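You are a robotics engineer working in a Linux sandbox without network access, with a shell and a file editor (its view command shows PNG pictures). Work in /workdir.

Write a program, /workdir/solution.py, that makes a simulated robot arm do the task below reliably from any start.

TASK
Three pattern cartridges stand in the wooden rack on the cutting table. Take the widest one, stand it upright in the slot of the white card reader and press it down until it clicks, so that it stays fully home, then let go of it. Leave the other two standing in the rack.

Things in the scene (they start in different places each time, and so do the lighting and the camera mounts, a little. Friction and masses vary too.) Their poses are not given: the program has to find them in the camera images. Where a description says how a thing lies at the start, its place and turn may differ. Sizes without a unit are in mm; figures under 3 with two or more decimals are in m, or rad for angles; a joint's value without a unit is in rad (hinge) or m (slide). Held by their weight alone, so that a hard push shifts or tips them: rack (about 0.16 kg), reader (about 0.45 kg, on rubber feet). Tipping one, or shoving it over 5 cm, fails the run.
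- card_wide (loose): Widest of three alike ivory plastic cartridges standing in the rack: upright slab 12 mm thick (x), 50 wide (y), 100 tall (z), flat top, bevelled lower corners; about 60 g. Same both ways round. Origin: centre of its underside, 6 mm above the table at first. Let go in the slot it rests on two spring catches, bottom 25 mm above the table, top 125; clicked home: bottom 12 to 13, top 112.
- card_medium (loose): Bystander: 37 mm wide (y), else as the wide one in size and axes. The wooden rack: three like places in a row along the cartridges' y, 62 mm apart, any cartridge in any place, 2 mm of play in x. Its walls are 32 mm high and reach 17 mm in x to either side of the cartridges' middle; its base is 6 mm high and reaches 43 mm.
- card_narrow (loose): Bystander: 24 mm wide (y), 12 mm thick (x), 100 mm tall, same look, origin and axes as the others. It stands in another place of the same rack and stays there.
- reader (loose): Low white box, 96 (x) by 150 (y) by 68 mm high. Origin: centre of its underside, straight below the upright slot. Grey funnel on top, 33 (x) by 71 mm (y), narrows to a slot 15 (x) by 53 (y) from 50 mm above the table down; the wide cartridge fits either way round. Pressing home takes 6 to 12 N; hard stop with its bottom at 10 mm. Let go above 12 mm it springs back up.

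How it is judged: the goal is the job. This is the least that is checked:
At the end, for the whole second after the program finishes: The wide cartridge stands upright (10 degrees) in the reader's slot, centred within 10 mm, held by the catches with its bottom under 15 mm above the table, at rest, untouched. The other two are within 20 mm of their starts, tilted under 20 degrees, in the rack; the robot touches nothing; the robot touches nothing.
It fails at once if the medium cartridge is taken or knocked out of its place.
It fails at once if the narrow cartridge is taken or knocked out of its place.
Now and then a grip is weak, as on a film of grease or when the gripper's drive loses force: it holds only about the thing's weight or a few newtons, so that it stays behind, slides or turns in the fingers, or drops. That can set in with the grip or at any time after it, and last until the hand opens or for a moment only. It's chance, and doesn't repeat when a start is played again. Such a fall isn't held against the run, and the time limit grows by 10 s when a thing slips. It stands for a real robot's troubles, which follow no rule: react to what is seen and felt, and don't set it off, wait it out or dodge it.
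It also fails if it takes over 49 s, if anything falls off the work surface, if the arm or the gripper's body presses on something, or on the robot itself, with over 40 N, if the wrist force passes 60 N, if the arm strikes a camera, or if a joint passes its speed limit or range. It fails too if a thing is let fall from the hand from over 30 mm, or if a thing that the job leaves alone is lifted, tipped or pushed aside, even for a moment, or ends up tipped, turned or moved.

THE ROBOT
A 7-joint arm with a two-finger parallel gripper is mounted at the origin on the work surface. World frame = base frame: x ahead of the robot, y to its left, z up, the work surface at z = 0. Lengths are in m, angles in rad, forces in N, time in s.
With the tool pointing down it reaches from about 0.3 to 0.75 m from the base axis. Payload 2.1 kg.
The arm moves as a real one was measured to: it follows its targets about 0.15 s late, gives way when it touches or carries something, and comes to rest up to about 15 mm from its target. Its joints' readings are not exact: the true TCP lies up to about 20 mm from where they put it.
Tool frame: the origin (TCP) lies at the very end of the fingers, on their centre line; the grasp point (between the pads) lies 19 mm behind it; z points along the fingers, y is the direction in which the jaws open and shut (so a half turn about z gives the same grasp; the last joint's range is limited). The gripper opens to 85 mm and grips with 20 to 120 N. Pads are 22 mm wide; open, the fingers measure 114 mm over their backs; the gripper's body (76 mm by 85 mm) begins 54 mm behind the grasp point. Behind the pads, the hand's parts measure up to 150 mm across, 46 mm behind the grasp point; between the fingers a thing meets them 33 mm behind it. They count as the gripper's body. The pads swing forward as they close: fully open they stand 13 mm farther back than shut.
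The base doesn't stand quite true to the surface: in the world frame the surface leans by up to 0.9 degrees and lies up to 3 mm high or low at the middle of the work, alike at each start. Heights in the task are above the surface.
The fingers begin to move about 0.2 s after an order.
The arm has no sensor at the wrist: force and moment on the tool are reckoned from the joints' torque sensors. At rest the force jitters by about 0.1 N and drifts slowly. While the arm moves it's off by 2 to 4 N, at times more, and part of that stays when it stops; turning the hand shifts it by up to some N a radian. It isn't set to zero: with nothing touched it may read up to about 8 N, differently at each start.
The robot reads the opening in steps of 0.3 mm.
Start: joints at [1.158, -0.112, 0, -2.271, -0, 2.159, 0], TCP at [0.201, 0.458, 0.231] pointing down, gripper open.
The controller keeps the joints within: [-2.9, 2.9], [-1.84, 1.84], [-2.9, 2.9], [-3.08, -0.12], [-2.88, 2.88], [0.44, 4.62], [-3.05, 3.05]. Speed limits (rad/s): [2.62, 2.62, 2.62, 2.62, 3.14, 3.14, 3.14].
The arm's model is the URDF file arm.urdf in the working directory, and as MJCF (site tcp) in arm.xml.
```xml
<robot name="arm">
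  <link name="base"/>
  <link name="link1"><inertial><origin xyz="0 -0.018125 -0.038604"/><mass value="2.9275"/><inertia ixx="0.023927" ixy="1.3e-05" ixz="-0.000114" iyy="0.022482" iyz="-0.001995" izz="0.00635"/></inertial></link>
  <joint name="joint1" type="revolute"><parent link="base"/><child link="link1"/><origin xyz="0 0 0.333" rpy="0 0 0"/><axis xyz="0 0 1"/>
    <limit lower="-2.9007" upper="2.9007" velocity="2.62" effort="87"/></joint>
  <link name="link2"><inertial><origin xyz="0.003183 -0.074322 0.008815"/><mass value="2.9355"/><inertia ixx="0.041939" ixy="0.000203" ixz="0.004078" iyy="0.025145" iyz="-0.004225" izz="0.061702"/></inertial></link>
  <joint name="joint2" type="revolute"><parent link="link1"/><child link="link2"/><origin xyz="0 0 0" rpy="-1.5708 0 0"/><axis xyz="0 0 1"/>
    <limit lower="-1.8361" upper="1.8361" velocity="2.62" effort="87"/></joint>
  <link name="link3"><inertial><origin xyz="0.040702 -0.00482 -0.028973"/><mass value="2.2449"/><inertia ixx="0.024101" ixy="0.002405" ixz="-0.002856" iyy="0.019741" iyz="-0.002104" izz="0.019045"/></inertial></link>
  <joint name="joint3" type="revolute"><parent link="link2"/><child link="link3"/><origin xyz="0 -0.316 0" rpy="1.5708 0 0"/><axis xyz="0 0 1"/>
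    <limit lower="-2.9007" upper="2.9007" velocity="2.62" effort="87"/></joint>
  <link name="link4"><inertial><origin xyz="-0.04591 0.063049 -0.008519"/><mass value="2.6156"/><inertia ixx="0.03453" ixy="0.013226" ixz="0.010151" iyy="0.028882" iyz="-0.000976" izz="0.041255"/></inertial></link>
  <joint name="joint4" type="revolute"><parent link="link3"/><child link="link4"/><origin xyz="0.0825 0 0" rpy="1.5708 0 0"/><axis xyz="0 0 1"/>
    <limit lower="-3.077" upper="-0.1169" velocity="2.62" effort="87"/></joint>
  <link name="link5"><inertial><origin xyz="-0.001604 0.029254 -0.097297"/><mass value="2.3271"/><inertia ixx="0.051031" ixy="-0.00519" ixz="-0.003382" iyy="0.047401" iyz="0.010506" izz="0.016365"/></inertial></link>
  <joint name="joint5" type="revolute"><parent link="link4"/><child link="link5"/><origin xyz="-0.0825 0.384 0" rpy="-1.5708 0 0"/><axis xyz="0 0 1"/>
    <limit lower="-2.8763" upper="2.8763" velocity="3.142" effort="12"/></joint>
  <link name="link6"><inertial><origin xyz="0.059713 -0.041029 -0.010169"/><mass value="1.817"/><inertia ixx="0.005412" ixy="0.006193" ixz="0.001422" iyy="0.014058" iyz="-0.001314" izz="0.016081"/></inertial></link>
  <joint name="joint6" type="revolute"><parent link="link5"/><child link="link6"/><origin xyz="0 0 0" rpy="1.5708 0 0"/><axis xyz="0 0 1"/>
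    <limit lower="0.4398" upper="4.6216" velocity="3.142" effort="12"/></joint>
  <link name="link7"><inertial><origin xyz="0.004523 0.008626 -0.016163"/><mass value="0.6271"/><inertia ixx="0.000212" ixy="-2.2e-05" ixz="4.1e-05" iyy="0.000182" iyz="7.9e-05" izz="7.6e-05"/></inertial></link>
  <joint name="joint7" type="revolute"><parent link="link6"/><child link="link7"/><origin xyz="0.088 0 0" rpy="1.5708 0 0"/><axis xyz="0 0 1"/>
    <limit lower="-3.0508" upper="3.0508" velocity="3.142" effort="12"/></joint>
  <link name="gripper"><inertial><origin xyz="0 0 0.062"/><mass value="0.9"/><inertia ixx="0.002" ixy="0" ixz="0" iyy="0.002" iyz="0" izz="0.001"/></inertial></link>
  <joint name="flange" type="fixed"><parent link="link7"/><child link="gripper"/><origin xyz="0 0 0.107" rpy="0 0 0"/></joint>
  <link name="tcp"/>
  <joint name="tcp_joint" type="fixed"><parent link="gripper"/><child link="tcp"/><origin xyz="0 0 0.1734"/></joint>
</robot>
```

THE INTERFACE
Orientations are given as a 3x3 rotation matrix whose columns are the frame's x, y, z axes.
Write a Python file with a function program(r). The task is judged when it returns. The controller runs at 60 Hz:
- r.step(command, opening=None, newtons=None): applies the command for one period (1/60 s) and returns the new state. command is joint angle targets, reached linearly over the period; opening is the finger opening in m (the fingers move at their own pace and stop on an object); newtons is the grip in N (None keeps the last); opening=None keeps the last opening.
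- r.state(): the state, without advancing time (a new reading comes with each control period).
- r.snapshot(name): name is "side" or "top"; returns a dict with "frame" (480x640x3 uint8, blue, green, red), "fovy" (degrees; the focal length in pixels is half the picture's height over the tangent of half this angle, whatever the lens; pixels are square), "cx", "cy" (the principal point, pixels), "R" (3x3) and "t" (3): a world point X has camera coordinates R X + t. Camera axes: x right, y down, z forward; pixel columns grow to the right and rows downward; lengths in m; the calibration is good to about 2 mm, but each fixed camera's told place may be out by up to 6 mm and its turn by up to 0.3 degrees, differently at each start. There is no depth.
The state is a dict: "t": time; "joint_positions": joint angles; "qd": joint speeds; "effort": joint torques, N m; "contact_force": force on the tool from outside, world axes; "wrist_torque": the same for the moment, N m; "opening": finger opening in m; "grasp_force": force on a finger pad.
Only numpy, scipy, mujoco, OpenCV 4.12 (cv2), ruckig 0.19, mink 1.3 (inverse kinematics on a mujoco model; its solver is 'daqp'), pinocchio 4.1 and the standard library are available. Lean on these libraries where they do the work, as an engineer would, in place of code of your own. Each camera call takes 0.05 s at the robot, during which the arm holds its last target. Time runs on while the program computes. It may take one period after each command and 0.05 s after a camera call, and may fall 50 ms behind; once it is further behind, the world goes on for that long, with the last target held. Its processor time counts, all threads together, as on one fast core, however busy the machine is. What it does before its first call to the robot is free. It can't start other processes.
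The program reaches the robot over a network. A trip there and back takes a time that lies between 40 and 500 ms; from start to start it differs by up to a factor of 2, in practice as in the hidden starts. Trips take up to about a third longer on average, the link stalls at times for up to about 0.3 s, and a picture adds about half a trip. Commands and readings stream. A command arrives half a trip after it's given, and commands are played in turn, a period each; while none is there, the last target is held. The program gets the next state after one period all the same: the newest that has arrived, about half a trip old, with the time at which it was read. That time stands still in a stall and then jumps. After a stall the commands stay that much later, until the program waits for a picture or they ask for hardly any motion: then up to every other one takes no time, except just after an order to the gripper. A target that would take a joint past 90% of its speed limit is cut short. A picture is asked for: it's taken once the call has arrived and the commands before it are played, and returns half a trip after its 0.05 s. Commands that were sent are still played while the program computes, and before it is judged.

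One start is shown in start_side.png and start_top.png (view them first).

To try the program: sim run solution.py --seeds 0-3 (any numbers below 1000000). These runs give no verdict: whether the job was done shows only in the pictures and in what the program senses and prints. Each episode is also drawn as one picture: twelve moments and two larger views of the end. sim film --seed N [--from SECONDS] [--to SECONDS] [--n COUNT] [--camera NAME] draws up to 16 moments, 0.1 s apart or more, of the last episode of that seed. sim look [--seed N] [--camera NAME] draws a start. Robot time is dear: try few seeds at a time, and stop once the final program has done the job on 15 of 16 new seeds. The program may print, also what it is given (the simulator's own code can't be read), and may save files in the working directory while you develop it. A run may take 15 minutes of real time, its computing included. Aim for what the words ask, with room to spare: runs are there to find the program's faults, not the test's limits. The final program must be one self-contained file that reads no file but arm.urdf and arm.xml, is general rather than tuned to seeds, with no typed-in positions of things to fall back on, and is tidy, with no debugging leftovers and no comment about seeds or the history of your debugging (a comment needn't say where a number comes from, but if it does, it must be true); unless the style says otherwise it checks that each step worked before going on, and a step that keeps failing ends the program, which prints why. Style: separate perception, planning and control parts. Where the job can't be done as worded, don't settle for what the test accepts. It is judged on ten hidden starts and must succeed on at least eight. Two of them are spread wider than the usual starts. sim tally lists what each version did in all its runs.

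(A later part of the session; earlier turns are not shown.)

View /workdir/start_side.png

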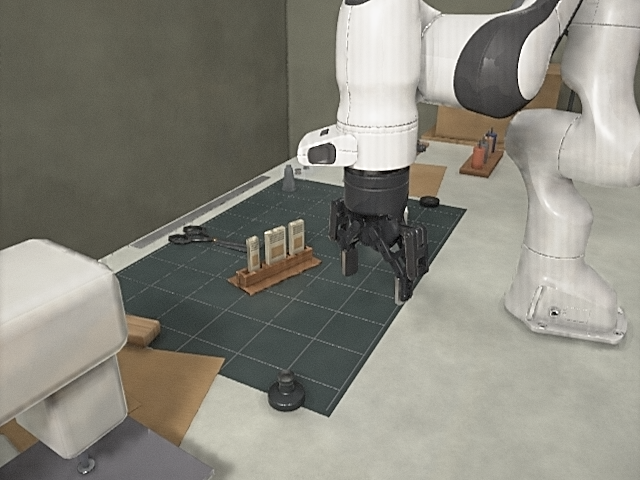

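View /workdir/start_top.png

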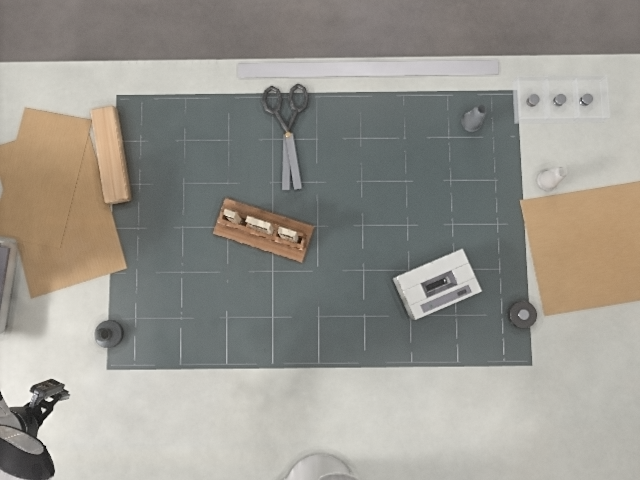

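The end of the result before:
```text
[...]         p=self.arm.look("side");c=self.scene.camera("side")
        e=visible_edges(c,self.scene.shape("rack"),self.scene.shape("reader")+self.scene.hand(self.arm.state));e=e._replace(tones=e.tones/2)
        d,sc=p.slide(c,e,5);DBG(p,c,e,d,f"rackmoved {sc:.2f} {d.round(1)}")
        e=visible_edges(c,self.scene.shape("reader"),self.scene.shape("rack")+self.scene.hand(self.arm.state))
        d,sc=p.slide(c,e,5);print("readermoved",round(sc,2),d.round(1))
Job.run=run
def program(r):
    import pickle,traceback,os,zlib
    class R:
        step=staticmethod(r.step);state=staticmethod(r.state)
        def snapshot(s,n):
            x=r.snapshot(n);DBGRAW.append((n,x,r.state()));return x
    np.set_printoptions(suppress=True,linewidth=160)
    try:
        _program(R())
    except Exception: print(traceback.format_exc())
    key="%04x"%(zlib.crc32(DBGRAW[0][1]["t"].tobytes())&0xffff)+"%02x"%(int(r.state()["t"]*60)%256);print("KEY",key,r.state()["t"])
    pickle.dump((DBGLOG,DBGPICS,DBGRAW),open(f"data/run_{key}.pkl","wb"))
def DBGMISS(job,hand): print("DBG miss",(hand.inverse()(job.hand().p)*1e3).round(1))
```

View /workdir/m.png

View /workdir/m1.png

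```bash
cd /workdir; sed -n 338,740p solution.py
```

```bash
cd /workdir; sed -n 740,1088p solution.py
```

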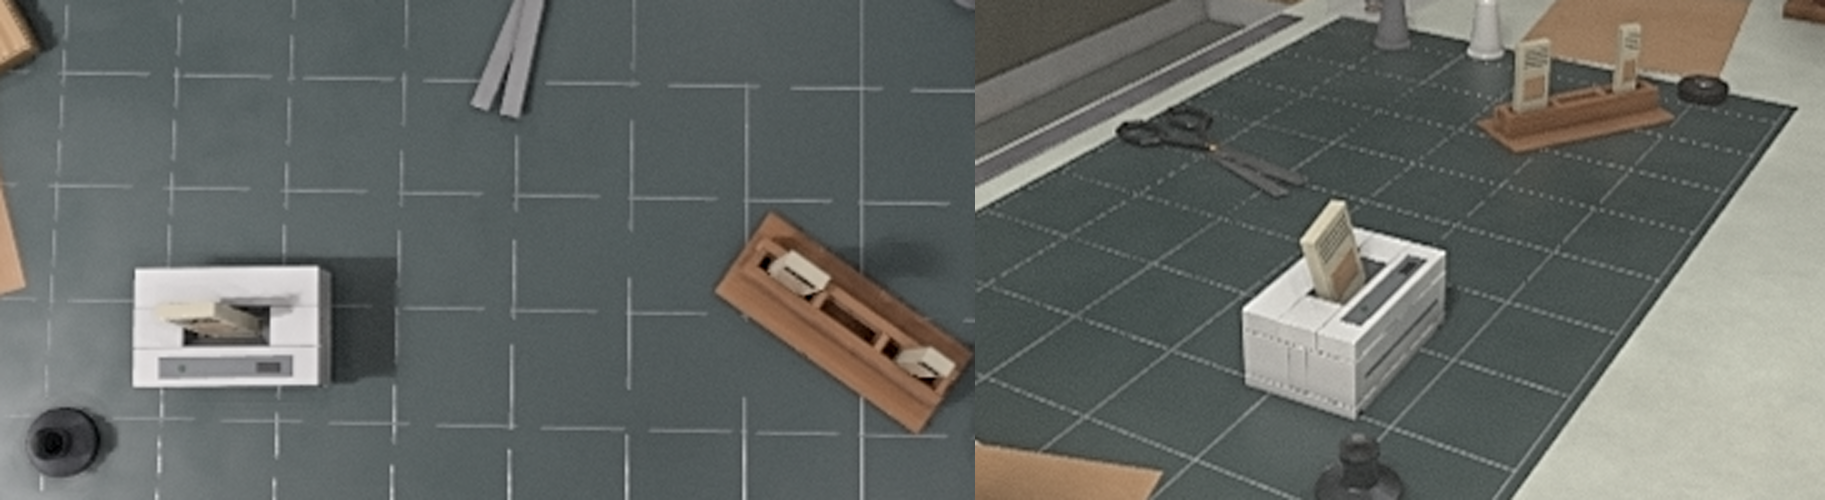

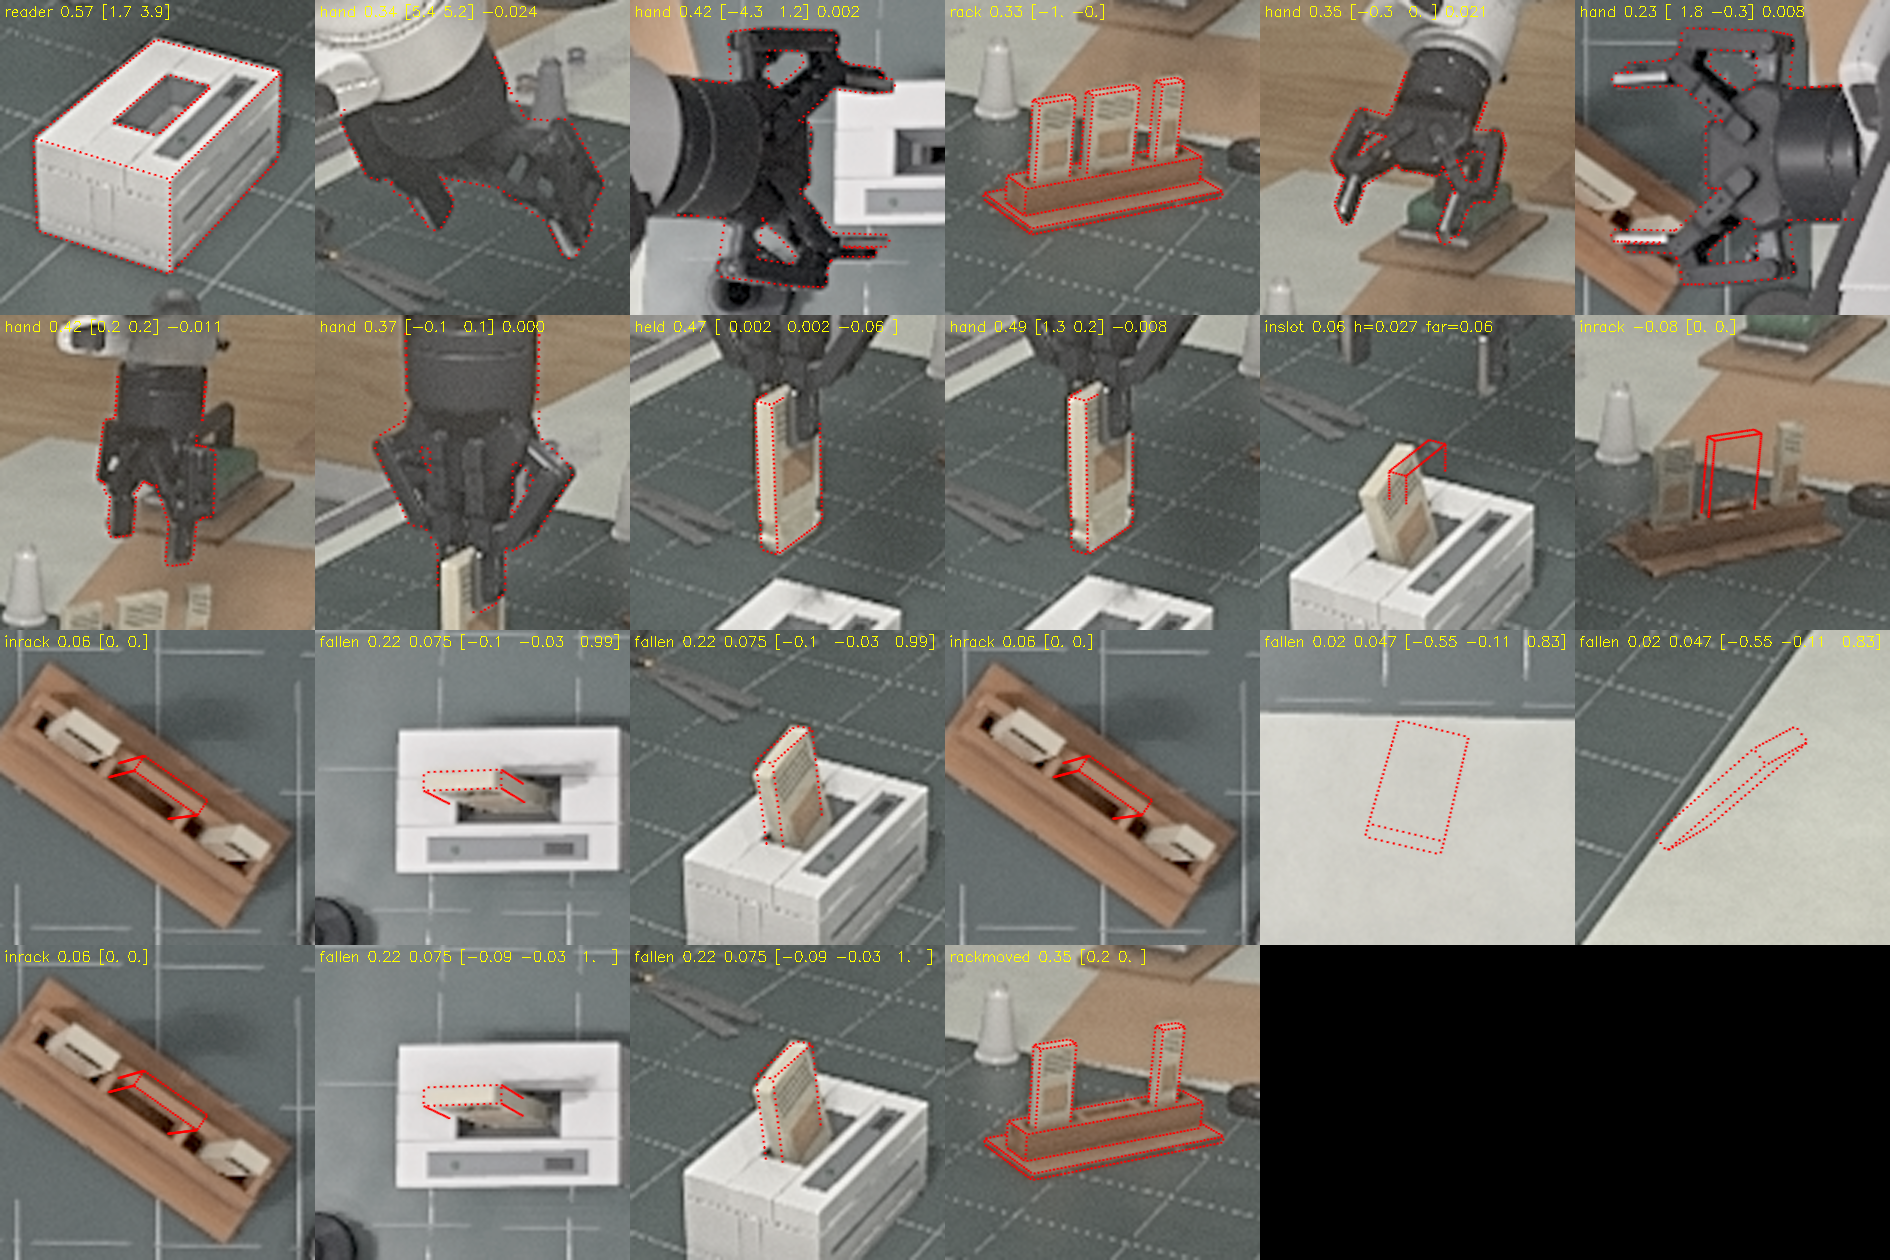

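```text
    shift, _ = picture.slide(camera, edges, 4)
    middle = edges.points.mean(axis=0)
    place = place + camera.on_plane(camera.project(middle) + shift, middle[2]) - middle
    edges = visible_edges(camera, placed(standing(*place), shape), spacing=spacing)
    change, support = fit_pose([(picture, camera, edges)],
                               lambda d: standing(*(place + d)), (0.002, 0.002, 0.03))
    return place + change, support


def find_reader(picture):
    """(x, y, yaw) of the white box with the dark funnel, from the top picture."""
    def pattern(x, y):
        lid = (x < READER_SIZE[0] / 2) & (y < READER_SIZE[1] / 2)
        return lid & ~((x < FUNNEL_SIZE[0] / 2) & (y < FUNNEL_SIZE[1] / 2))

    whiteness = picture.from_above(READER_TOP, MAP_LOW, MAP_HIGH, MAP_CELL)[..., 0].copy()
    match, place = match_pattern(whiteness, pattern, 0.085)
    for _ in range(2):
        place, support = refine_standing(picture, reader_shape(), place)
    if match < 0.4 or support < 0.25:
        raise Failure("the reader was not found in the top picture")
    return place


def top_faces(boxes):
    return [box._replace(pose=box.pose.moved(UP * box.half[2]), half=box.half * (1, 1, 0))
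            for box in boxes]


def find_rack(picture):
    """(x, y, yaw) of the brown rack and its cartridges' widths, from the top picture."""
    plan = picture.from_above(RACK_FLOOR, MAP_LOW, MAP_HIGH, MAP_CELL)
    redness = np.clip(plan[..., 2] - plan[..., 1], 0.0, 0.25)
    match, rough = match_pattern(redness, lambda x, y: (x < 0.043) & (y < RACK_LENGTH / 2), 0.11)
    if match < 0.5:
        raise Failure("the rack was not found in the top picture")
    rough, _ = refine_standing(picture, rack_shape()[:1], rough)

    ranking = []
    for widths in itertools.permutations(CARD_WIDTHS):
        tops = top_faces(rack_shape(widths)[2:])
        place, support = refine_standing(picture, tops, rough, spacing=0.002)
        edges = visible_edges(picture.camera, placed(standing(*place), tops), spacing=0.002)
        row = picture.camera.direction(standing(*place), 1)
        ends = edges.only(np.abs(edges.normals @ row) > 0.7)  # the edges that tell the widths
        support += picture.support(picture.camera.project(ends.points)[None], ends)[0]
        ranking.append((support / 2, widths, place))
    support, widths, place = max(ranking, key=lambda entry: entry[0])
    rival = max(score for score, other, _ in ranking
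                if other.index(CARD_WIDE) != widths.index(CARD_WIDE))
    if support < max(0.15, rival + 0.03):
        raise Failure("the top picture does not show which cartridge is the widest")
    return place, widths


# --------------------------------------------------------------------------------------
# Perception: the scene
# --------------------------------------------------------------------------------------

Sighting = namedtuple("Sighting", "camera subject points pixels")


class Scene:
    """Where the rack, the reader and the hand are, in one frame that all pictures agree on.

    Joint readings and camera mounts are both a little off. Their errors are estimated
    together with the things' places from everything sighted so far.
    """

    # Spread of each unknown: joint offsets, two cameras (place, turn), rack, reader.
    SPREAD = np.concatenate([[0.01] * 7, ([0.003] * 3 + [0.0025] * 3) * 2, [0.02, 0.02, 0.003] * 2])
    SLOT = {"top": 7, "side": 13, "rack": 19, "reader": 22}
    PIXEL_NOISE = 0.4
    HAND_MARKS = np.array([[0.0, -0.055, -0.05], [0.0, 0.055, -0.05], [0.0, 0.0, -0.12]])

    def __init__(self, kinematics, top):
        self.kinematics = kinematics
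        self.first_top = top
        self.told = {"top": top.camera}
        self.errors = np.zeros(len(self.SPREAD))
        self.sightings = []
        self.hand_seen = False
        rack, self.widths = find_rack(top)
        self.first = {"rack": standing(*rack), "reader": standing(*find_reader(top))}
        self.nudges = {"rack": Pose(), "reader": Pose()}  # how each has moved since
        for name, height in (("rack", RACK_FLOOR + CARD_TALL), ("reader", READER_TOP)):
            point = np.array([[0.0, 0.0, height]])
            self.sightings.append(
                Sighting("top", name, point, top.camera.project(self.first[name](point))))

    @property
    def joint_offsets(self):
        return self.errors[:7]

    def camera(self, name, errors=None):
        errors = self.errors if errors is None else errors
        return self.told[name].corrected(*errors[self.SLOT[name]:][:6].reshape(2, 3))

    def pose(self, subject):
        """Pose of "rack" or "reader", or of the hand for a vector of joint readings."""
        if isinstance(subject, str):
            return self.as_sighted(subject, self.errors) @ self.nudges[subject]
        return self.as_sighted(subject, self.errors)

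    def as_sighted(self, subject, errors):
        if isinstance(subject, str):
            return self.first[subject].moved(errors[self.SLOT[subject]:][:3])
        return self.kinematics.forward(subject + errors[:7])

    def card_in_rack(self):
        y = (self.widths.index(CARD_WIDE) - 1) * RACK_PITCH
        return self.pose("rack") @ Pose((0.0, y, RACK_FLOOR))

    def card_in_reader(self, height):
        return self.pose("reader") @ Pose((0.0, 0.0, height))

    def shape(self, name, with_wide=False):
        if name == "reader":
            return placed(self.pose(name), reader_shape())
        widths = [w if with_wide or w != CARD_WIDE else None for w in self.widths]
        return placed(self.pose(name), rack_shape(widths))

    def fixtures(self):
        return self.shape("rack") + self.shape("reader")

    def bystanders(self):
        return self.shape("rack")[2:]

    def table_level(self):
        return (self.pose("rack").p[2] + self.pose("reader").p[2]) / 2

    def table(self):
        return block((3.0, 3.0, 0.1), self.table_level() - 0.1, UNSEEN)

    def looks_bare(self, place, reach=0.07):
        """Whether the first top picture shows nothing but the table round this place."""
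        patch = self.first_top.from_above(0.0, place[:2] - reach, place[:2] + reach, MAP_CELL)
        return np.percentile(np.abs(patch - np.median(patch, axis=(0, 1))).max(axis=2), 97) < 0.25

    def hand(self, state):
        return placed(self.pose(state["joint_positions"]), hand_shape(state["opening"]))

    def sight_thing(self, picture, name):
        """Add the side camera's view of the full rack or of the reader."""
        self.told.setdefault(picture.name, picture.camera)
        camera = self.camera(picture.name)
        other = "reader" if name == "rack" else "rack"
        boxes = self.shape(name, True)
        edges = visible_edges(camera, boxes, self.shape(other, True) + self.hand(picture.state))
        edges = edges._replace(tones=edges.tones / 2)  # the pale table may lie behind it
        middle = edges.points.mean(axis=0, keepdims=True)
        shift, support = picture.slide(camera, edges, 0.018 * camera.pixels_per_metre(middle[0]))
        if support < 0.1:
            return False
        self.sightings.append(Sighting(picture.name, name, self.pose(name).inverse()(middle),
                                       camera.project(middle) + shift))
        self.adjust()
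        return True

    def sight_hand(self, picture, hiders=()):
        """Add a view of the hand. Returns whether it was found."""
        self.told.setdefault(picture.name, picture.camera)
        camera = self.camera(picture.name)
        edges = visible_edges(camera, self.hand(picture.state), hiders, outline=True)
        if picture.name == "top":  # seen from above, the black links may glare
            edges = edges._replace(tones=edges.tones / 2)
        found = self.sight_carried(picture, edges, self.HAND_MARKS,
                                   0.018 if self.hand_seen else 0.036)
        self.hand_seen |= found
        return found

    def sight_carried(self, picture, edges, marks, reach):
        """Find edges that move with the hand, and note where that puts the tool-frame marks."""
        camera, joints = self.camera(picture.name), picture.state["joint_positions"]
        pose = self.pose(joints)
        middle = pose(marks).mean(axis=0)
        scale = camera.pixels_per_metre(middle)
        camera = camera.shifted(picture.slide(camera, edges, reach * scale)[0])
        sight_line = (middle - camera.eye) / np.linalg.norm(middle - camera.eye)

        def nudged(d):
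            across = camera.R.T @ (d[0], d[1], 0.0) / scale
            return Pose(middle + across, turn(sight_line, d[2])) @ pose.moved(-middle)

        change, support = fit_pose([(picture, camera, edges)], nudged, (0.7, 0.7, 0.02))
        if support < 0.13:
            return False
        self.sightings.append(
            Sighting(picture.name, joints, marks, camera.project(nudged(change)(marks))))
        self.adjust()
        return True

    def adjust(self):
        def residuals(x):
            errors = x * self.SPREAD
            cameras = {name: self.camera(name, errors) for name in self.told}
            misses = np.concatenate([
                cameras[s.camera].project(self.as_sighted(s.subject, errors)(s.points)) - s.pixels
                for s in self.sightings]).ravel() / self.PIXEL_NOISE
            return np.append(misses / (1 + (misses / 3) ** 2) ** 0.25, x)  # softens outliers

        result = least_squares(residuals, self.errors / self.SPREAD, ftol=1e-2, method="lm",
                               x_scale=1.0)
        self.errors = result.x * self.SPREAD

    def sight_held_card(self, picture, expected, sure):
        """The cartridge's pose in the tool frame, `expected` unless it is seen to differ.

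        `sure` says that `expected` was exact when the fingers closed.
        """
        camera, hand = self.camera(picture.name), self.pose(picture.state["joint_positions"])
        hiders = self.hand(picture.state) + self.fixtures()
        pivot, jaws = np.array([0.0, 0.0, -0.019]), np.array([0.0, 1.0, 0.0])
        along = expected.R[:, 2]

        def slipped(d):
            slide = Pose(d[0] * np.cross(jaws, along) + d[1] * along - pivot)
            return hand @ Pose(pivot, turn(jaws, d[2])) @ slide @ expected

        def edges_at(d):
            return visible_edges(camera, placed(slipped(d), card_shape(tone=EITHER)), hiders,
                                 spacing=0.003)

        best, best_score = None, -1.0
        slides = np.arange(-0.036, 0.02, 0.002)
        for roll in np.radians(np.arange(-45, 46, 2.5)):
            edges = edges_at((0.0, 0.0, roll))
            points = edges.points + slides[:, None, None] * slipped((0.0, 0.0, roll)).R[:, 2]
            scores = picture.support(camera.project(points), edges) - 0.05 * abs(roll) - abs(slides)
            if scores.max() > best_score:
                best, best_score = np.array([0.0, slides[scores.argmax()], roll]), scores.max()
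        change, support = fit_pose([(picture, camera, edges_at(best))], lambda d: slipped(best + d),
                                   (0.002, 0.002, 0.03), np.array([0.01, 0.0, 0.005]) * sure)
        slide = np.array([0.0, best[1] + change[1], 0.0])
        if support < 0.22:
            return expected
        if not sure or support > picture.slide(camera, edges_at(slide), 1)[1] + 0.07:
            return hand.inverse() @ slipped(best + change)
        # It has not turned, so it is one more mark to calibrate the hand by.
        in_hand = hand.inverse() @ slipped(slide)
        self.sight_carried(picture, edges_at(slide), in_hand([0.0 * UP, 0.07 * UP]), 0.005)
        return in_hand

    def follow_nudges(self, top):
        """Note how far the rack and the reader have moved since the first top picture."""
        others = [w if w != CARD_WIDE else None for w in self.widths]
        shapes = {"rack": top_faces(rack_shape(others)[2:]), "reader": reader_shape()}
        for name, shape in shapes.items():
            first = self.first[name]
            place = np.array([*first.p[:2], np.arctan2(first.R[1, 0], first.R[0, 0])])
            before, usual = refine_standing(self.first_top, shape, place, spacing=0.002)
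            now, support = refine_standing(top, shape, place, spacing=0.002)
            if support < 0.5 * usual:
                raise Failure(f"the {name} is no longer as it stood")
            self.nudges[name] = standing(*before).inverse() @ standing(*now)

    def card_stands_in_rack(self, picture):
        camera = self.camera(picture.name)
        edges = visible_edges(camera, placed(self.card_in_rack(), card_shape(tone=BRIGHT / 2)),
                              self.hand(picture.state) + self.fixtures(), spacing=0.002)
        _, support = picture.slide(camera, edges, 1)
        return support > 0.25

    def card_height_in_reader(self, picture):
        """Height of the cartridge's bottom if the side picture shows it in the slot, or None."""
        camera, hiders = self.camera(picture.name), self.hand(picture.state) + self.shape("rack")
        card, reader = self.card_in_reader(ON_CATCHES), self.pose("reader")

        def yellowness(xs, ys, zs):
            pixels = camera.project(reader(list(itertools.product(xs, ys, zs))))
            return np.median(sample(picture.level, pixels[None])[0] @ (-1.0, 0.5, 0.5))

        over_slot = yellowness([0.0], np.linspace(-0.018, 0.018, 7), np.linspace(0.07, 0.085, 5))
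        if over_slot < yellowness([-0.03, 0.03], np.linspace(-0.06, 0.06, 9), [READER_TOP]) + 0.04:
            return None
        edges = visible_edges(camera, self.shape("reader"), hiders + placed(card, card_shape()))
        camera = camera.shifted(picture.slide(camera, edges, 3)[0])  # it may have been nudged
        edges = visible_edges(camera, placed(card, card_shape(tone=EITHER)), hiders, spacing=0.002)
        edges = edges.only(edges.points[:, 2] > card.p[2] + CARD_TALL - 0.02)
        tries = np.array(list(itertools.product(np.arange(-0.003, 0.0031, 0.001), [0.0],
                                                np.arange(-0.018, 0.03, 0.001))))
        scores = picture.support(camera.project(edges.points + (tries @ card.R.T)[:, None]), edges)
        height = ON_CATCHES + tries[scores.argmax(), 2]
        return height if scores.max() > 0.2 else None


class FallenCardFinder:
    """Finds the wide cartridge wherever it lies or leans, from both cameras' pictures."""

    MIDDLE = Pose((0.0, 0.0, CARD_TALL / 2))
    CORE = np.array(list(itertools.product((-0.004, 0.004), np.linspace(-0.02, 0.02, 3),
                                           np.linspace(-0.044, 0.044, 7))))

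    def __init__(self, scene, top, side):
        self.scene, self.top, self.side = scene, top, side
        self.top_camera, self.side_camera = scene.camera("top"), scene.camera("side")
        self.bystanders = scene.bystanders()
        hollows = (placed(scene.card_in_rack(), [block((0.018, 0.056, 0.03), 0.0, UNSEEN)])
                   + placed(scene.card_in_reader(HOME), [block((*FUNNEL_SIZE, 0.06), 0.0, UNSEEN)]))
        self.solids = unpacked([scene.table()] + scene.fixtures() + hollows)
        spots = self.top_camera.project([box.pose.p for box in top_faces(self.bystanders)])
        self.ivory = sample(top.level, spots[None])[0].mean(axis=0)
        # Where the rack or the reader may hide the cartridge, the side picture is neutral.
        hidden = self.covered(self.side_camera, scene.fixtures())
        self.side_ivory = np.maximum(self.likeness(side, 0.9), 0.3 * hidden).astype(np.float32)
        self.side_ivory[self.covered(self.side_camera, self.bystanders)] = 0.4

    def find(self):
        """The cartridge's pose, or None."""
        blob = self.new_blob()
        if blob is None:
            return None
        table = self.scene.table_level()
        guesses = [self.flat_guess(blob, table + level) for level in (0.0, RACK_FLOOR, READER_TOP)]
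        guesses += [self.search(blob, heights, heading)
                    for heights in ((0.0, 0.045), (0.045, 0.13))
                    for heading in np.arange(4) * np.pi / 2]
        fits = [self.refine(guess) for guess in guesses]
        middle, support = self.refine(max(fits, key=lambda fit: fit[1])[0])
        pose = middle @ self.MIDDLE.inverse()
        return self.right_way_up(pose) if support > 0.28 else None

    @staticmethod
    def hue(level):
        return np.stack([level[..., 2] - level[..., 1], level[..., 1] - level[..., 0]], axis=-1)

    def likeness(self, picture, shading):
        """From 0 to 1, how much each pixel looks like the cartridges' plastic."""
        tint = (self.hue(picture.level) - self.hue(self.ivory)) / (0.05, 0.07)
        shade = np.minimum(picture.level[..., 1] - self.ivory[1], 0.0) / shading
        return np.exp(-(np.sum(tint ** 2, axis=2) + shade ** 2) / 2)

    def covered(self, camera, boxes):
        mask = np.zeros(self.top.frame.shape[:2], np.uint8)
        for box in boxes:
            outline = cv2.convexHull(np.round(camera.project(corners(box))).astype(np.int32))
            cv2.fillConvexPoly(mask, outline, 1)
        return cv2.dilate(mask, np.ones((3, 3))) > 0

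    def new_blob(self):
        """Outline in the top picture of the largest ivory patch that was not there at first."""
        change = self.top.level - self.scene.first_top.level
        change -= np.median(change[::8, ::8], axis=(0, 1))
        changed = (np.linalg.norm(self.hue(change), axis=2) > 0.04) | (np.abs(change[..., 1]) > 0.2)
        changed |= self.covered(self.top_camera, placed(self.scene.card_in_rack(), card_shape()))
        mask = (changed & (self.likeness(self.top, 0.35) > 0.5)
                & ~self.covered(self.top_camera, self.bystanders)).astype(np.uint8)
        for operation, size in ((cv2.MORPH_CLOSE, 3), (cv2.MORPH_OPEN, 3), (cv2.MORPH_CLOSE, 17)):
            mask = cv2.morphologyEx(mask, operation, np.ones((size, size)))
        blobs = []
        for contour in cv2.findContours(mask, cv2.RETR_EXTERNAL, cv2.CHAIN_APPROX_SIMPLE)[0]:
            hull = cv2.convexHull(contour)[:, 0]
            place = self.top_camera.on_plane(hull.mean(axis=0), 0.0)[:2]
            on_map = (MAP_LOW < place).all() and (place < MAP_HIGH).all()
            if on_map and 80 < cv2.contourArea(hull) < 2500:
                blobs.append(hull)
        return max(blobs, key=cv2.contourArea, default=None)

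    def sunk(self, points):
        """Mean depth by which each set of points lies in a solid, the two hollows aside."""
        R, p, half = self.solids
        local = (points.reshape(-1, 3) - p[:, None]) @ R
        inside = (half[:, None] - np.abs(local)).min(axis=2)
        depth = np.where(inside[-2:].max(axis=0) > 0, 0.0, inside[:-2].max(axis=0))
        return np.clip(depth, 0.0, 0.005).reshape(points.shape[:-1]).mean(axis=-1)

    def flat_guess(self, blob, level):
        """Pose of the middle of a cartridge that lies flat at this level and fills the blob."""
        a, b, c, _ = [self.top_camera.on_plane(pixel, level + CARD_THICK / 2)
                      for pixel in cv2.boxPoints(cv2.minAreaRect(blob))]
        along = max(b - a, c - b, key=np.linalg.norm)
        return lying((a + c) / 2, np.arctan2(along[1], along[0]))

    def search(self, blob, heights, heading):
        """Pose of the middle that fills the blob, is ivory from the side too, and rests low."""
        low, high = (self.top_camera.on_plane(cv2.minAreaRect(blob)[0], z) for z in (0.0, 1.0))
        angles = np.linspace(0, 2 * np.pi, 16, endpoint=False)
        compass = np.array([np.cos(angles), np.sin(angles)])
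        extent = (blob @ compass).max(axis=0) + 0.5
        vertices = corners(card_shape(bottom=-CARD_TALL / 2)[0])

        def frames(x):
            places = low + x[:3].T @ np.array([(1, 0, 0), (0, 1, 0), high - low])
            return Rotation.from_euler("ZYZ", x[3:].T).as_matrix(), places

        def cost(x):
            R, p = frames(x)
            outline = self.top_camera.project(vertices @ R.swapaxes(1, 2) + p[:, None])
            misfit = np.sqrt(1 + ((outline @ compass).max(axis=1) - extent) ** 2).mean(axis=1)
            core = self.CORE @ R.swapaxes(1, 2) + p[:, None]
            seen = sample(self.side_ivory, self.side_camera.project(core)).mean(axis=1)
            return 0.2 * misfit - seen + 150 * self.sunk(core) + 1.5 * p[:, 2]

        bounds = [(-0.015, 0.015), (-0.015, 0.015), heights,
                  (heading - 0.9, heading + 0.9), (0.0, 1.75), (-np.pi / 2, np.pi / 2)]
        best = differential_evolution(cost, bounds, popsize=12, maxiter=45, tol=0, polish=False,
                                      vectorized=True, updating="deferred",
                                      rng=np.random.default_rng(0)).x
        R, p = frames(best[:, None])
        return Pose(p[0], R[0])

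    def refine(self, middle):
        """Fit the cartridge's edges in both pictures. Returns its middle's pose and a score."""
```

```text
        """Fit the cartridge's edges in both pictures. Returns its middle's pose and a score."""
        boxes = placed(middle, card_shape(bottom=-CARD_TALL / 2, tone=BRIGHT / 2))
        hiders = self.scene.fixtures()
        views = [(picture, camera, visible_edges(camera, boxes, hiders, outline=True))
                 for picture, camera in ((self.top, self.top_camera),
                                         (self.side, self.side_camera))]

        def moved(d):
            return middle @ Pose(d[:3], turn(d[3:], 1.0))

        change, support = fit_pose(views, moved, [0.003] * 3 + [0.05] * 3, 0.004)
        return moved(change), support - 100 * self.sunk(moved(change)(self.CORE))

    def right_way_up(self, pose):
        """The top end is the one with the lines of print, or else the higher one."""
        top, camera = self.top, self.top_camera
        sight = camera.eye - pose.p
        facing = pose.R[:, 0] @ sight / np.linalg.norm(sight)
        upright = pose.R[2, 2] > 0
        if abs(facing) > 0.4:
            patch = np.array([(np.copysign(CARD_THICK / 2, facing), y, z)
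                              for y in np.linspace(-0.013, 0.013, 7)
                              for z in np.linspace(-0.008, 0.008, 9)])
            ends = pose(patch + np.array([0.018, 0.082])[:, None, None] * UP)
            texture = sample(np.hypot(top.dx, top.dy), camera.project(ends))
            low_end, high_end = texture.mean(axis=(1, 2))
            upright = high_end > low_end
        return pose if upright else pose @ Pose((0.0, 0.0, CARD_TALL), turn((1, 0, 0), np.pi))


# --------------------------------------------------------------------------------------
# Control
# --------------------------------------------------------------------------------------

PERIOD = 1 / 60
JOINT_LOW = np.array([-2.9, -1.84, -2.9, -3.08, -2.88, 0.44, -3.05])
JOINT_HIGH = np.array([2.9, 1.84, 2.9, -0.12, 2.88, 4.62, 3.05])


class Kinematics:
    def __init__(self):
        self.model = mujoco.MjModel.from_xml_path("arm.xml")
        self.data = mujoco.MjData(self.model)
        self.configuration = mink.Configuration(self.model)
        self.reach = mink.FrameTask("tcp", "site", 1.0, 0.5, lm_damping=0.1)
        self.elbow_up = mink.PostureTask(self.model, cost=[0, 0, 0.02, 0, 0, 0, 0])
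        self.elbow_up.set_target(np.zeros(7))
        self.limits = [mink.ConfigurationLimit(self.model, min_distance_from_limits=0.08)]

    def forward(self, joints):
        self.data.qpos[:] = joints
        mujoco.mj_kinematics(self.model, self.data)
        return Pose(self.data.site_xpos[0], self.data.site_xmat[0].reshape(3, 3))

    def wrist(self, joints):
        """A box round the housing of the sixth joint."""
        self.forward(joints)
        link = self.data.body("link6")
        return Box(Pose(link.xpos, link.xmat.reshape(3, 3)), np.array([0.06, 0.06, 0.1]), UNSEEN)

    def jacobian(self, joints):
        self.forward(joints)
        mujoco.mj_comPos(self.model, self.data)
        jacobian = np.zeros((6, 7))
        mujoco.mj_jacSite(self.model, self.data, jacobian[:3], jacobian[3:], 0)
        return jacobian

    def inverse(self, pose, seed):
        """Joint angles near `seed` that reach the pose, or None."""
        self.configuration.update(np.clip(seed, JOINT_LOW + 0.1, JOINT_HIGH - 0.1))
        self.reach.set_target(
            mink.SE3.from_rotation_and_translation(mink.SO3.from_matrix(pose.R), pose.p))
        for _ in range(40):
            step = mink.solve_ik(self.configuration, [self.reach, self.elbow_up], 1.0, "daqp",
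                                 damping=1e-6, limits=self.limits)
            self.configuration.integrate_inplace(step / max(1.0, 2 * np.abs(step).max()), 1.0)
            if np.abs(step).max() < 1e-4:
                break
        miss = np.linalg.norm(self.reach.compute_error(self.configuration))
        return self.configuration.q.copy() if miss < 2e-3 else None


class Arm:
    """Drives the compliant arm so that its joint readings follow a reference.

    The arm behaves like springs at the tool and at the joints, with dry friction. The
    torque that friction, damping, sag and any push need is turned into a lead of the targets.
    """

    TOOL_STIFFNESS = np.diag([400.0] * 3 + [17.0] * 3)
    JOINT_STIFFNESS = np.diag([40.0, 30.0, 50.0, 25.0, 35.0, 25.0, 10.0])
    FRICTION = np.array([0.32, 0.64, 0.32, 0.50, 0.80, 0.86, 0.44])  # N m
    DAMPING = np.array([0.7, 3.7, 0.7, 3.3, 1.5, 1.5, 0.4])  # N m s
    SAG = 1.7  # N
    DELAY_PERIODS, LAG = 6, 0.08  # readings trail the reference by a delay and a lag (s)
    GAIN, TRIM_RATE, TRIM_LEAK = 0.11, 1.3, 0.17  # proportional; integral and its decay (1/s)
    PROBES = np.array([[0.0, 0.0, 0.05], [0.02, 0.0, -0.03]])  # tool points watched for motion

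    def __init__(self, robot, kinematics):
        self.robot, self.kinematics = robot, kinematics
        self.state = robot.state()
        self.reference = np.array(self.state["joint_positions"])
        self.history = deque([self.reference] * self.DELAY_PERIODS, self.DELAY_PERIODS)
        self.trim, self.rub = np.zeros(7), np.zeros(7)
        self.expected = self.reference.copy()
        self.probed = deque([kinematics.forward(self.joints)(self.PROBES)], 8)
        self.fresh = True  # the latest reading is a new one
        self.driven = False  # commands have been sent since the last picture

    @property
    def joints(self):
        return self.state["joint_positions"]

    def step(self, reference, correct=True, push=0.0, opening=None, newtons=None):
        """One period. `correct` fights tracking errors; `push` is a downward force in N."""
        velocity = (reference - self.reference) / PERIOD
        self.reference = reference
        self.history.append(reference)
        jacobian = self.kinematics.jacobian(reference)
        stiffness = jacobian.T @ self.TOOL_STIFFNESS @ jacobian + self.JOINT_STIFFNESS

        self.expected += (self.history[0] - self.expected) * PERIOD / self.LAG
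        error = np.zeros(7)
        if correct:
            error, travel = self.expected - self.joints, reference - self.expected
            error -= travel * (travel @ error) / (travel @ travel + 0.006 ** 2)  # mere lateness
            error = np.clip(error, -0.02, 0.02)
            if self.fresh:
                self.trim += self.TRIM_RATE * PERIOD * stiffness @ error
        self.trim *= 1 - self.TRIM_LEAK * PERIOD
        direction = np.clip(velocity / 0.01 + np.clip(error / 0.0003, -1, 1), -1, 1)
        self.rub += 0.5 * (self.FRICTION * direction - self.rub)
        torque = self.rub + self.trim + self.DAMPING * velocity + jacobian[2] * (self.SAG - push)
        lead = np.linalg.solve(stiffness, torque) + self.GAIN * error

        target = np.clip(reference + lead, JOINT_LOW, JOINT_HIGH)
        before = self.state["t"]
        self.state = self.robot.step(target, opening, newtons)
        self.fresh, self.driven = self.state["t"] > before, True
        if self.fresh:
            self.probed.append(self.kinematics.forward(self.joints)(self.PROBES))

    def follow(self, path, give_way=None, stop=None):
        """Play a path of joint references. Returns False if `stop()` ended it early.

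        While `give_way()` is true, whatever the hand touches may guide it.
        """
        for reference in path:
            self.step(reference, not (give_way and give_way()))
            if stop and stop():
                return False
        return True

    def settle(self, tolerance, patience):
        """Steer until the hand is still and this close to the reference. Returns its miss."""
        goal, end = self.kinematics.forward(self.reference), self.state["t"] + patience
        while True:
            self.step(self.reference)
            miss = np.linalg.norm(self.probed[-1] - goal(self.PROBES), axis=1).max()
            if (self.still() and miss < tolerance) or self.state["t"] > end:
                return miss

    def still(self):
        return np.ptp(self.probed, axis=0).max() < 5e-4

    def order_fingers(self, opening, newtons=None):
        self.step(self.reference, False, opening=opening, newtons=newtons)

    def wait_for(self, condition, patience):
        """Stand still until the condition holds. Returns False if it does not in time."""
        end = self.state["t"] + patience
        while not condition():
            if self.state["t"] > end:
                return False
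            self.step(self.reference, False)
        return True

    def grip(self, newtons):
        """Close the fingers until they rest. Returns the opening reached."""
        wide = self.state["opening"]
        self.order_fingers(0.0, newtons)
        self.wait_for(lambda: self.state["opening"] < wide - 0.002, 1.5)
        while True:
            last = self.state["opening"]
            if not self.wait_for(lambda: self.state["opening"] < last - 0.001, 0.12):
                return self.state["opening"]

    def relax(self):
        """Make the present position the reference."""
        self.follow(np.linspace(self.reference, self.joints, 10), give_way=lambda: True)

    def look(self, name):
        """Take a picture, once the arm has come to rest."""
        if self.driven:
            arrival = self.state["t"] + 0.3
            while self.state["t"] < arrival:
                self.step(self.reference)
            self.wait_for(self.still, 1.5)
            self.driven = False
        shot = self.robot.snapshot(name)
        self.state = self.robot.state()
        return Picture(name, shot, self.state)


# --------------------------------------------------------------------------------------
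# Planning
# --------------------------------------------------------------------------------------

HALF_TURN = standing(0.0, 0.0, np.pi)
DOWN = np.array([[0.0, 1.0, 0.0], [1.0, 0.0, 0.0], [0.0, 0.0, -1.0]])  # jaws along x
# Where the arm hides the work from neither camera, with a choice of turns.
PARKED = [Pose((0.27, -0.27, 0.26), turn(UP, yaw) @ DOWN) for yaw in np.arange(6) * np.pi / 3]
CLEAR_HEIGHT = 0.140  # well over the cartridges in the rack
STANDOFF = 0.04
OPENINGS = {CARD_THICK: (OPEN, 0.04, 0.026), CARD_WIDE: (0.072, 0.062)}  # to approach with

# `tool` is the tool frame in the cartridge's frame; `goals` are the cartridge poses it can reach.
Grasp = namedtuple("Grasp", "tool width opening goals")

# Ways to grip, best first: the fingers' slope to the cartridge's cross-section (degrees),
# how far from its bottom they aim, and the width between the jaws.
GRIPS_FOR_SLOT = [(slope, 0.084, width) for slope in (90, 45, 60, 35)
                  for width in (CARD_THICK, CARD_WIDE)]
GRIPS_TO_SHIFT = [(slope, station, width) for slope in (0, 20, -20, 45)
                  for station in (0.05, 0.075, 0.025, 0.088, 0.012)
                  for width in (CARD_WIDE, CARD_THICK)]


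def profile(speed, acceleration, braking):
    """Jerk-limited progress from 0 to 1, one value per control period."""
    request, path = ruckig.InputParameter(1), ruckig.Trajectory(1)
    request.current_position, request.target_position = [0.0], [1.0]
    request.max_velocity, request.max_acceleration = [speed], [acceleration]
    request.min_acceleration = [-braking]
    request.max_jerk = [6 * acceleration]
    ruckig.Ruckig(1).calculate(request, path)
    times = np.minimum(np.arange(1, path.duration / PERIOD + 2) * PERIOD, path.duration)
    return np.array([path.at_time(t)[0][0] for t in times])


def display_pose(site, eye):
    """A hand pose over a site, leaning sideways so that the top camera sees the fingers."""
    point = np.array([min(site[0], 0.6), np.clip(site[1], -0.27, 0.27), 0.19])
    sight = np.arctan2(point[1] - eye[1], eye[2] - point[2])
    lean = sight + (-0.82 if point[1] > -0.08 else 0.98)
    return Pose(point, turn((1, 0, 0), lean) @ DOWN)


def inspection_pose(card, eye):
    """The cartridge's pose, turned no more than needed for a camera to see its face."""
    sight = card.p - eye
    askew = np.arctan2(sight @ card.R[:, 0], sight @ card.R[:, 1])
    askew = (askew + np.pi / 2) % np.pi - np.pi / 2
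    return card @ standing(0.0, 0.0, np.copysign(max(0.0, 0.6 - abs(askew)), askew))


def approach(hand):
    """The poses on the way to a grip: clear above it, then just short of it."""
    short = hand @ Pose((0.0, 0.0, -STANDOFF))
    return short.moved(UP * max(CLEAR_HEIGHT - short.p[2], 0.02)), short


class Planner:
    """Chooses grips, and turns hand poses in the scene's frame into paths of joint readings."""

    SPEED = np.array([1.5, 1.5, 1.5, 1.5, 2.0, 2.0, 2.2])
    ACCELERATION = np.array([4.0, 4.0, 4.0, 4.0, 6.5, 6.5, 8.0])
    HAND_TIPS = np.array([(0.0, side * y, z) for side in (-1, 1)
                          for y, z in ((0.057, 0.0), (0.075, -0.065))])

    def __init__(self, kinematics, scene):
        self.kinematics, self.scene = kinematics, scene

    # ---- reach and clearance

    def joints_for(self, pose, near):
        joints = self.kinematics.inverse(pose, near + self.scene.joint_offsets)
        return None if joints is None else joints - self.scene.joint_offsets

    def clear(self, boxes):
        """Whether the boxes keep off the table and the reader, and well off the bystanders."""
        sturdy = [self.scene.table()] + self.scene.shape("reader") + self.scene.shape("rack")[:2]
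        obstacles = [box._replace(half=box.half + (0.003, 0.003, 0.0))
                     for box in sturdy + self.scene.bystanders()]
        return (gaps(boxes, obstacles) > [0.001] * len(sturdy) + [0.004] * 2).all()

    def reach(self, pose):
        """Joint readings for a hand pose, with the wrist clear of things and of the base."""
        bearing = np.arctan2(pose.p[1], pose.p[0])
        twist = bearing - np.arctan2(pose.R[1, 1], pose.R[0, 1]) - np.pi / 2
        twist = (twist + np.pi) % (2 * np.pi) - np.pi
        joints = self.joints_for(pose, np.array([bearing, 0.0, 0.0, -2.2, 0.0, 2.2, twist]))
        if joints is None:
            return None
        wrist = self.kinematics.wrist(joints)
        off_base = np.hypot(*wrist.pose.p[:2]) > (0.19 if wrist.pose.p[2] > 0.33 else 0.24)
        return joints if off_base and self.clear([wrist]) else None

    def effort(self, start, joints):
        """Roughly the seconds to get there, and more for ending near a joint's limit."""
        margin = min((joints - JOINT_LOW).min(), (JOINT_HIGH - joints).min())
        return (np.abs(joints - start) / self.SPEED).max() + 10 * max(0.0, 0.4 - margin)

    def choose(self, poses, start):
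        """Index and joint readings of the handiest of the poses."""
        options = [(index, joints) for index, joints in enumerate(map(self.reach, poses))
                   if joints is not None]
        if not options:
            raise Failure("a needed hand pose is out of reach")
        return min(options, key=lambda option: self.effort(start, option[1]))

    # ---- grips

    def grasp(self, card, goals, grips, start):
        """The first of the grips that is free at the cartridge and at a goal, or None."""
        for (slope, station, width), side in itertools.product(grips, (1, -1)):
            jaws, across = np.eye(3)[[0, 1] if width == CARD_THICK else [1, 0]]
            fingers = -np.sin(np.radians(slope)) * UP - side * np.cos(np.radians(slope)) * across
            if (card.R @ fingers)[2] > -0.55:
                continue
            R = np.column_stack([np.cross(jaws, fingers), jaws, fingers])
            options = [self.fit_grasp(card, Pose(station * UP, R) @ flip, width, goals, start)
                       for flip in (Pose(), HALF_TURN)]
            options = [option for option in options if option]
            if options:
                return min(options, key=lambda option: option[0])[1]
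        return None

    def fit_grasp(self, card, aim, width, goals, start):
        """(effort, grasp) with the fingers as far past `aim` as there is room for, or None."""
        shut = hand_shape(width)
        depths = (0.015, 0.01, *np.arange(0.005, -0.0085, -0.001))
        tools = (aim @ Pose((0.0, 0.0, depth)) for depth in depths)
        tool = next((t for t in tools if self.clear(placed(card @ t, shut))), None)
        if tool is None:
            return None
        poses = (*approach(card @ tool), card @ tool)
        opening = next((o for o in OPENINGS[width]
                        if all(self.clear(placed(pose, hand_shape(o))) for pose in poses)), None)
        if opening is None:
            return None
        joints = self.reach(poses[0])
        if joints is None or any(self.reach(pose) is None for pose in poses[1:]):
            return None
        goals = [goal for goal in goals
                 if (goal @ tool).R[2, 2] < -0.5 and self.clear(placed(goal @ tool, shut))
                 and self.reach(goal @ tool) is not None
                 and self.reach((goal @ tool).moved(UP * CLEAR_HEIGHT)) is not None]
        return (self.effort(start, joints), Grasp(tool, width, opening, goals)) if goals else None
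```

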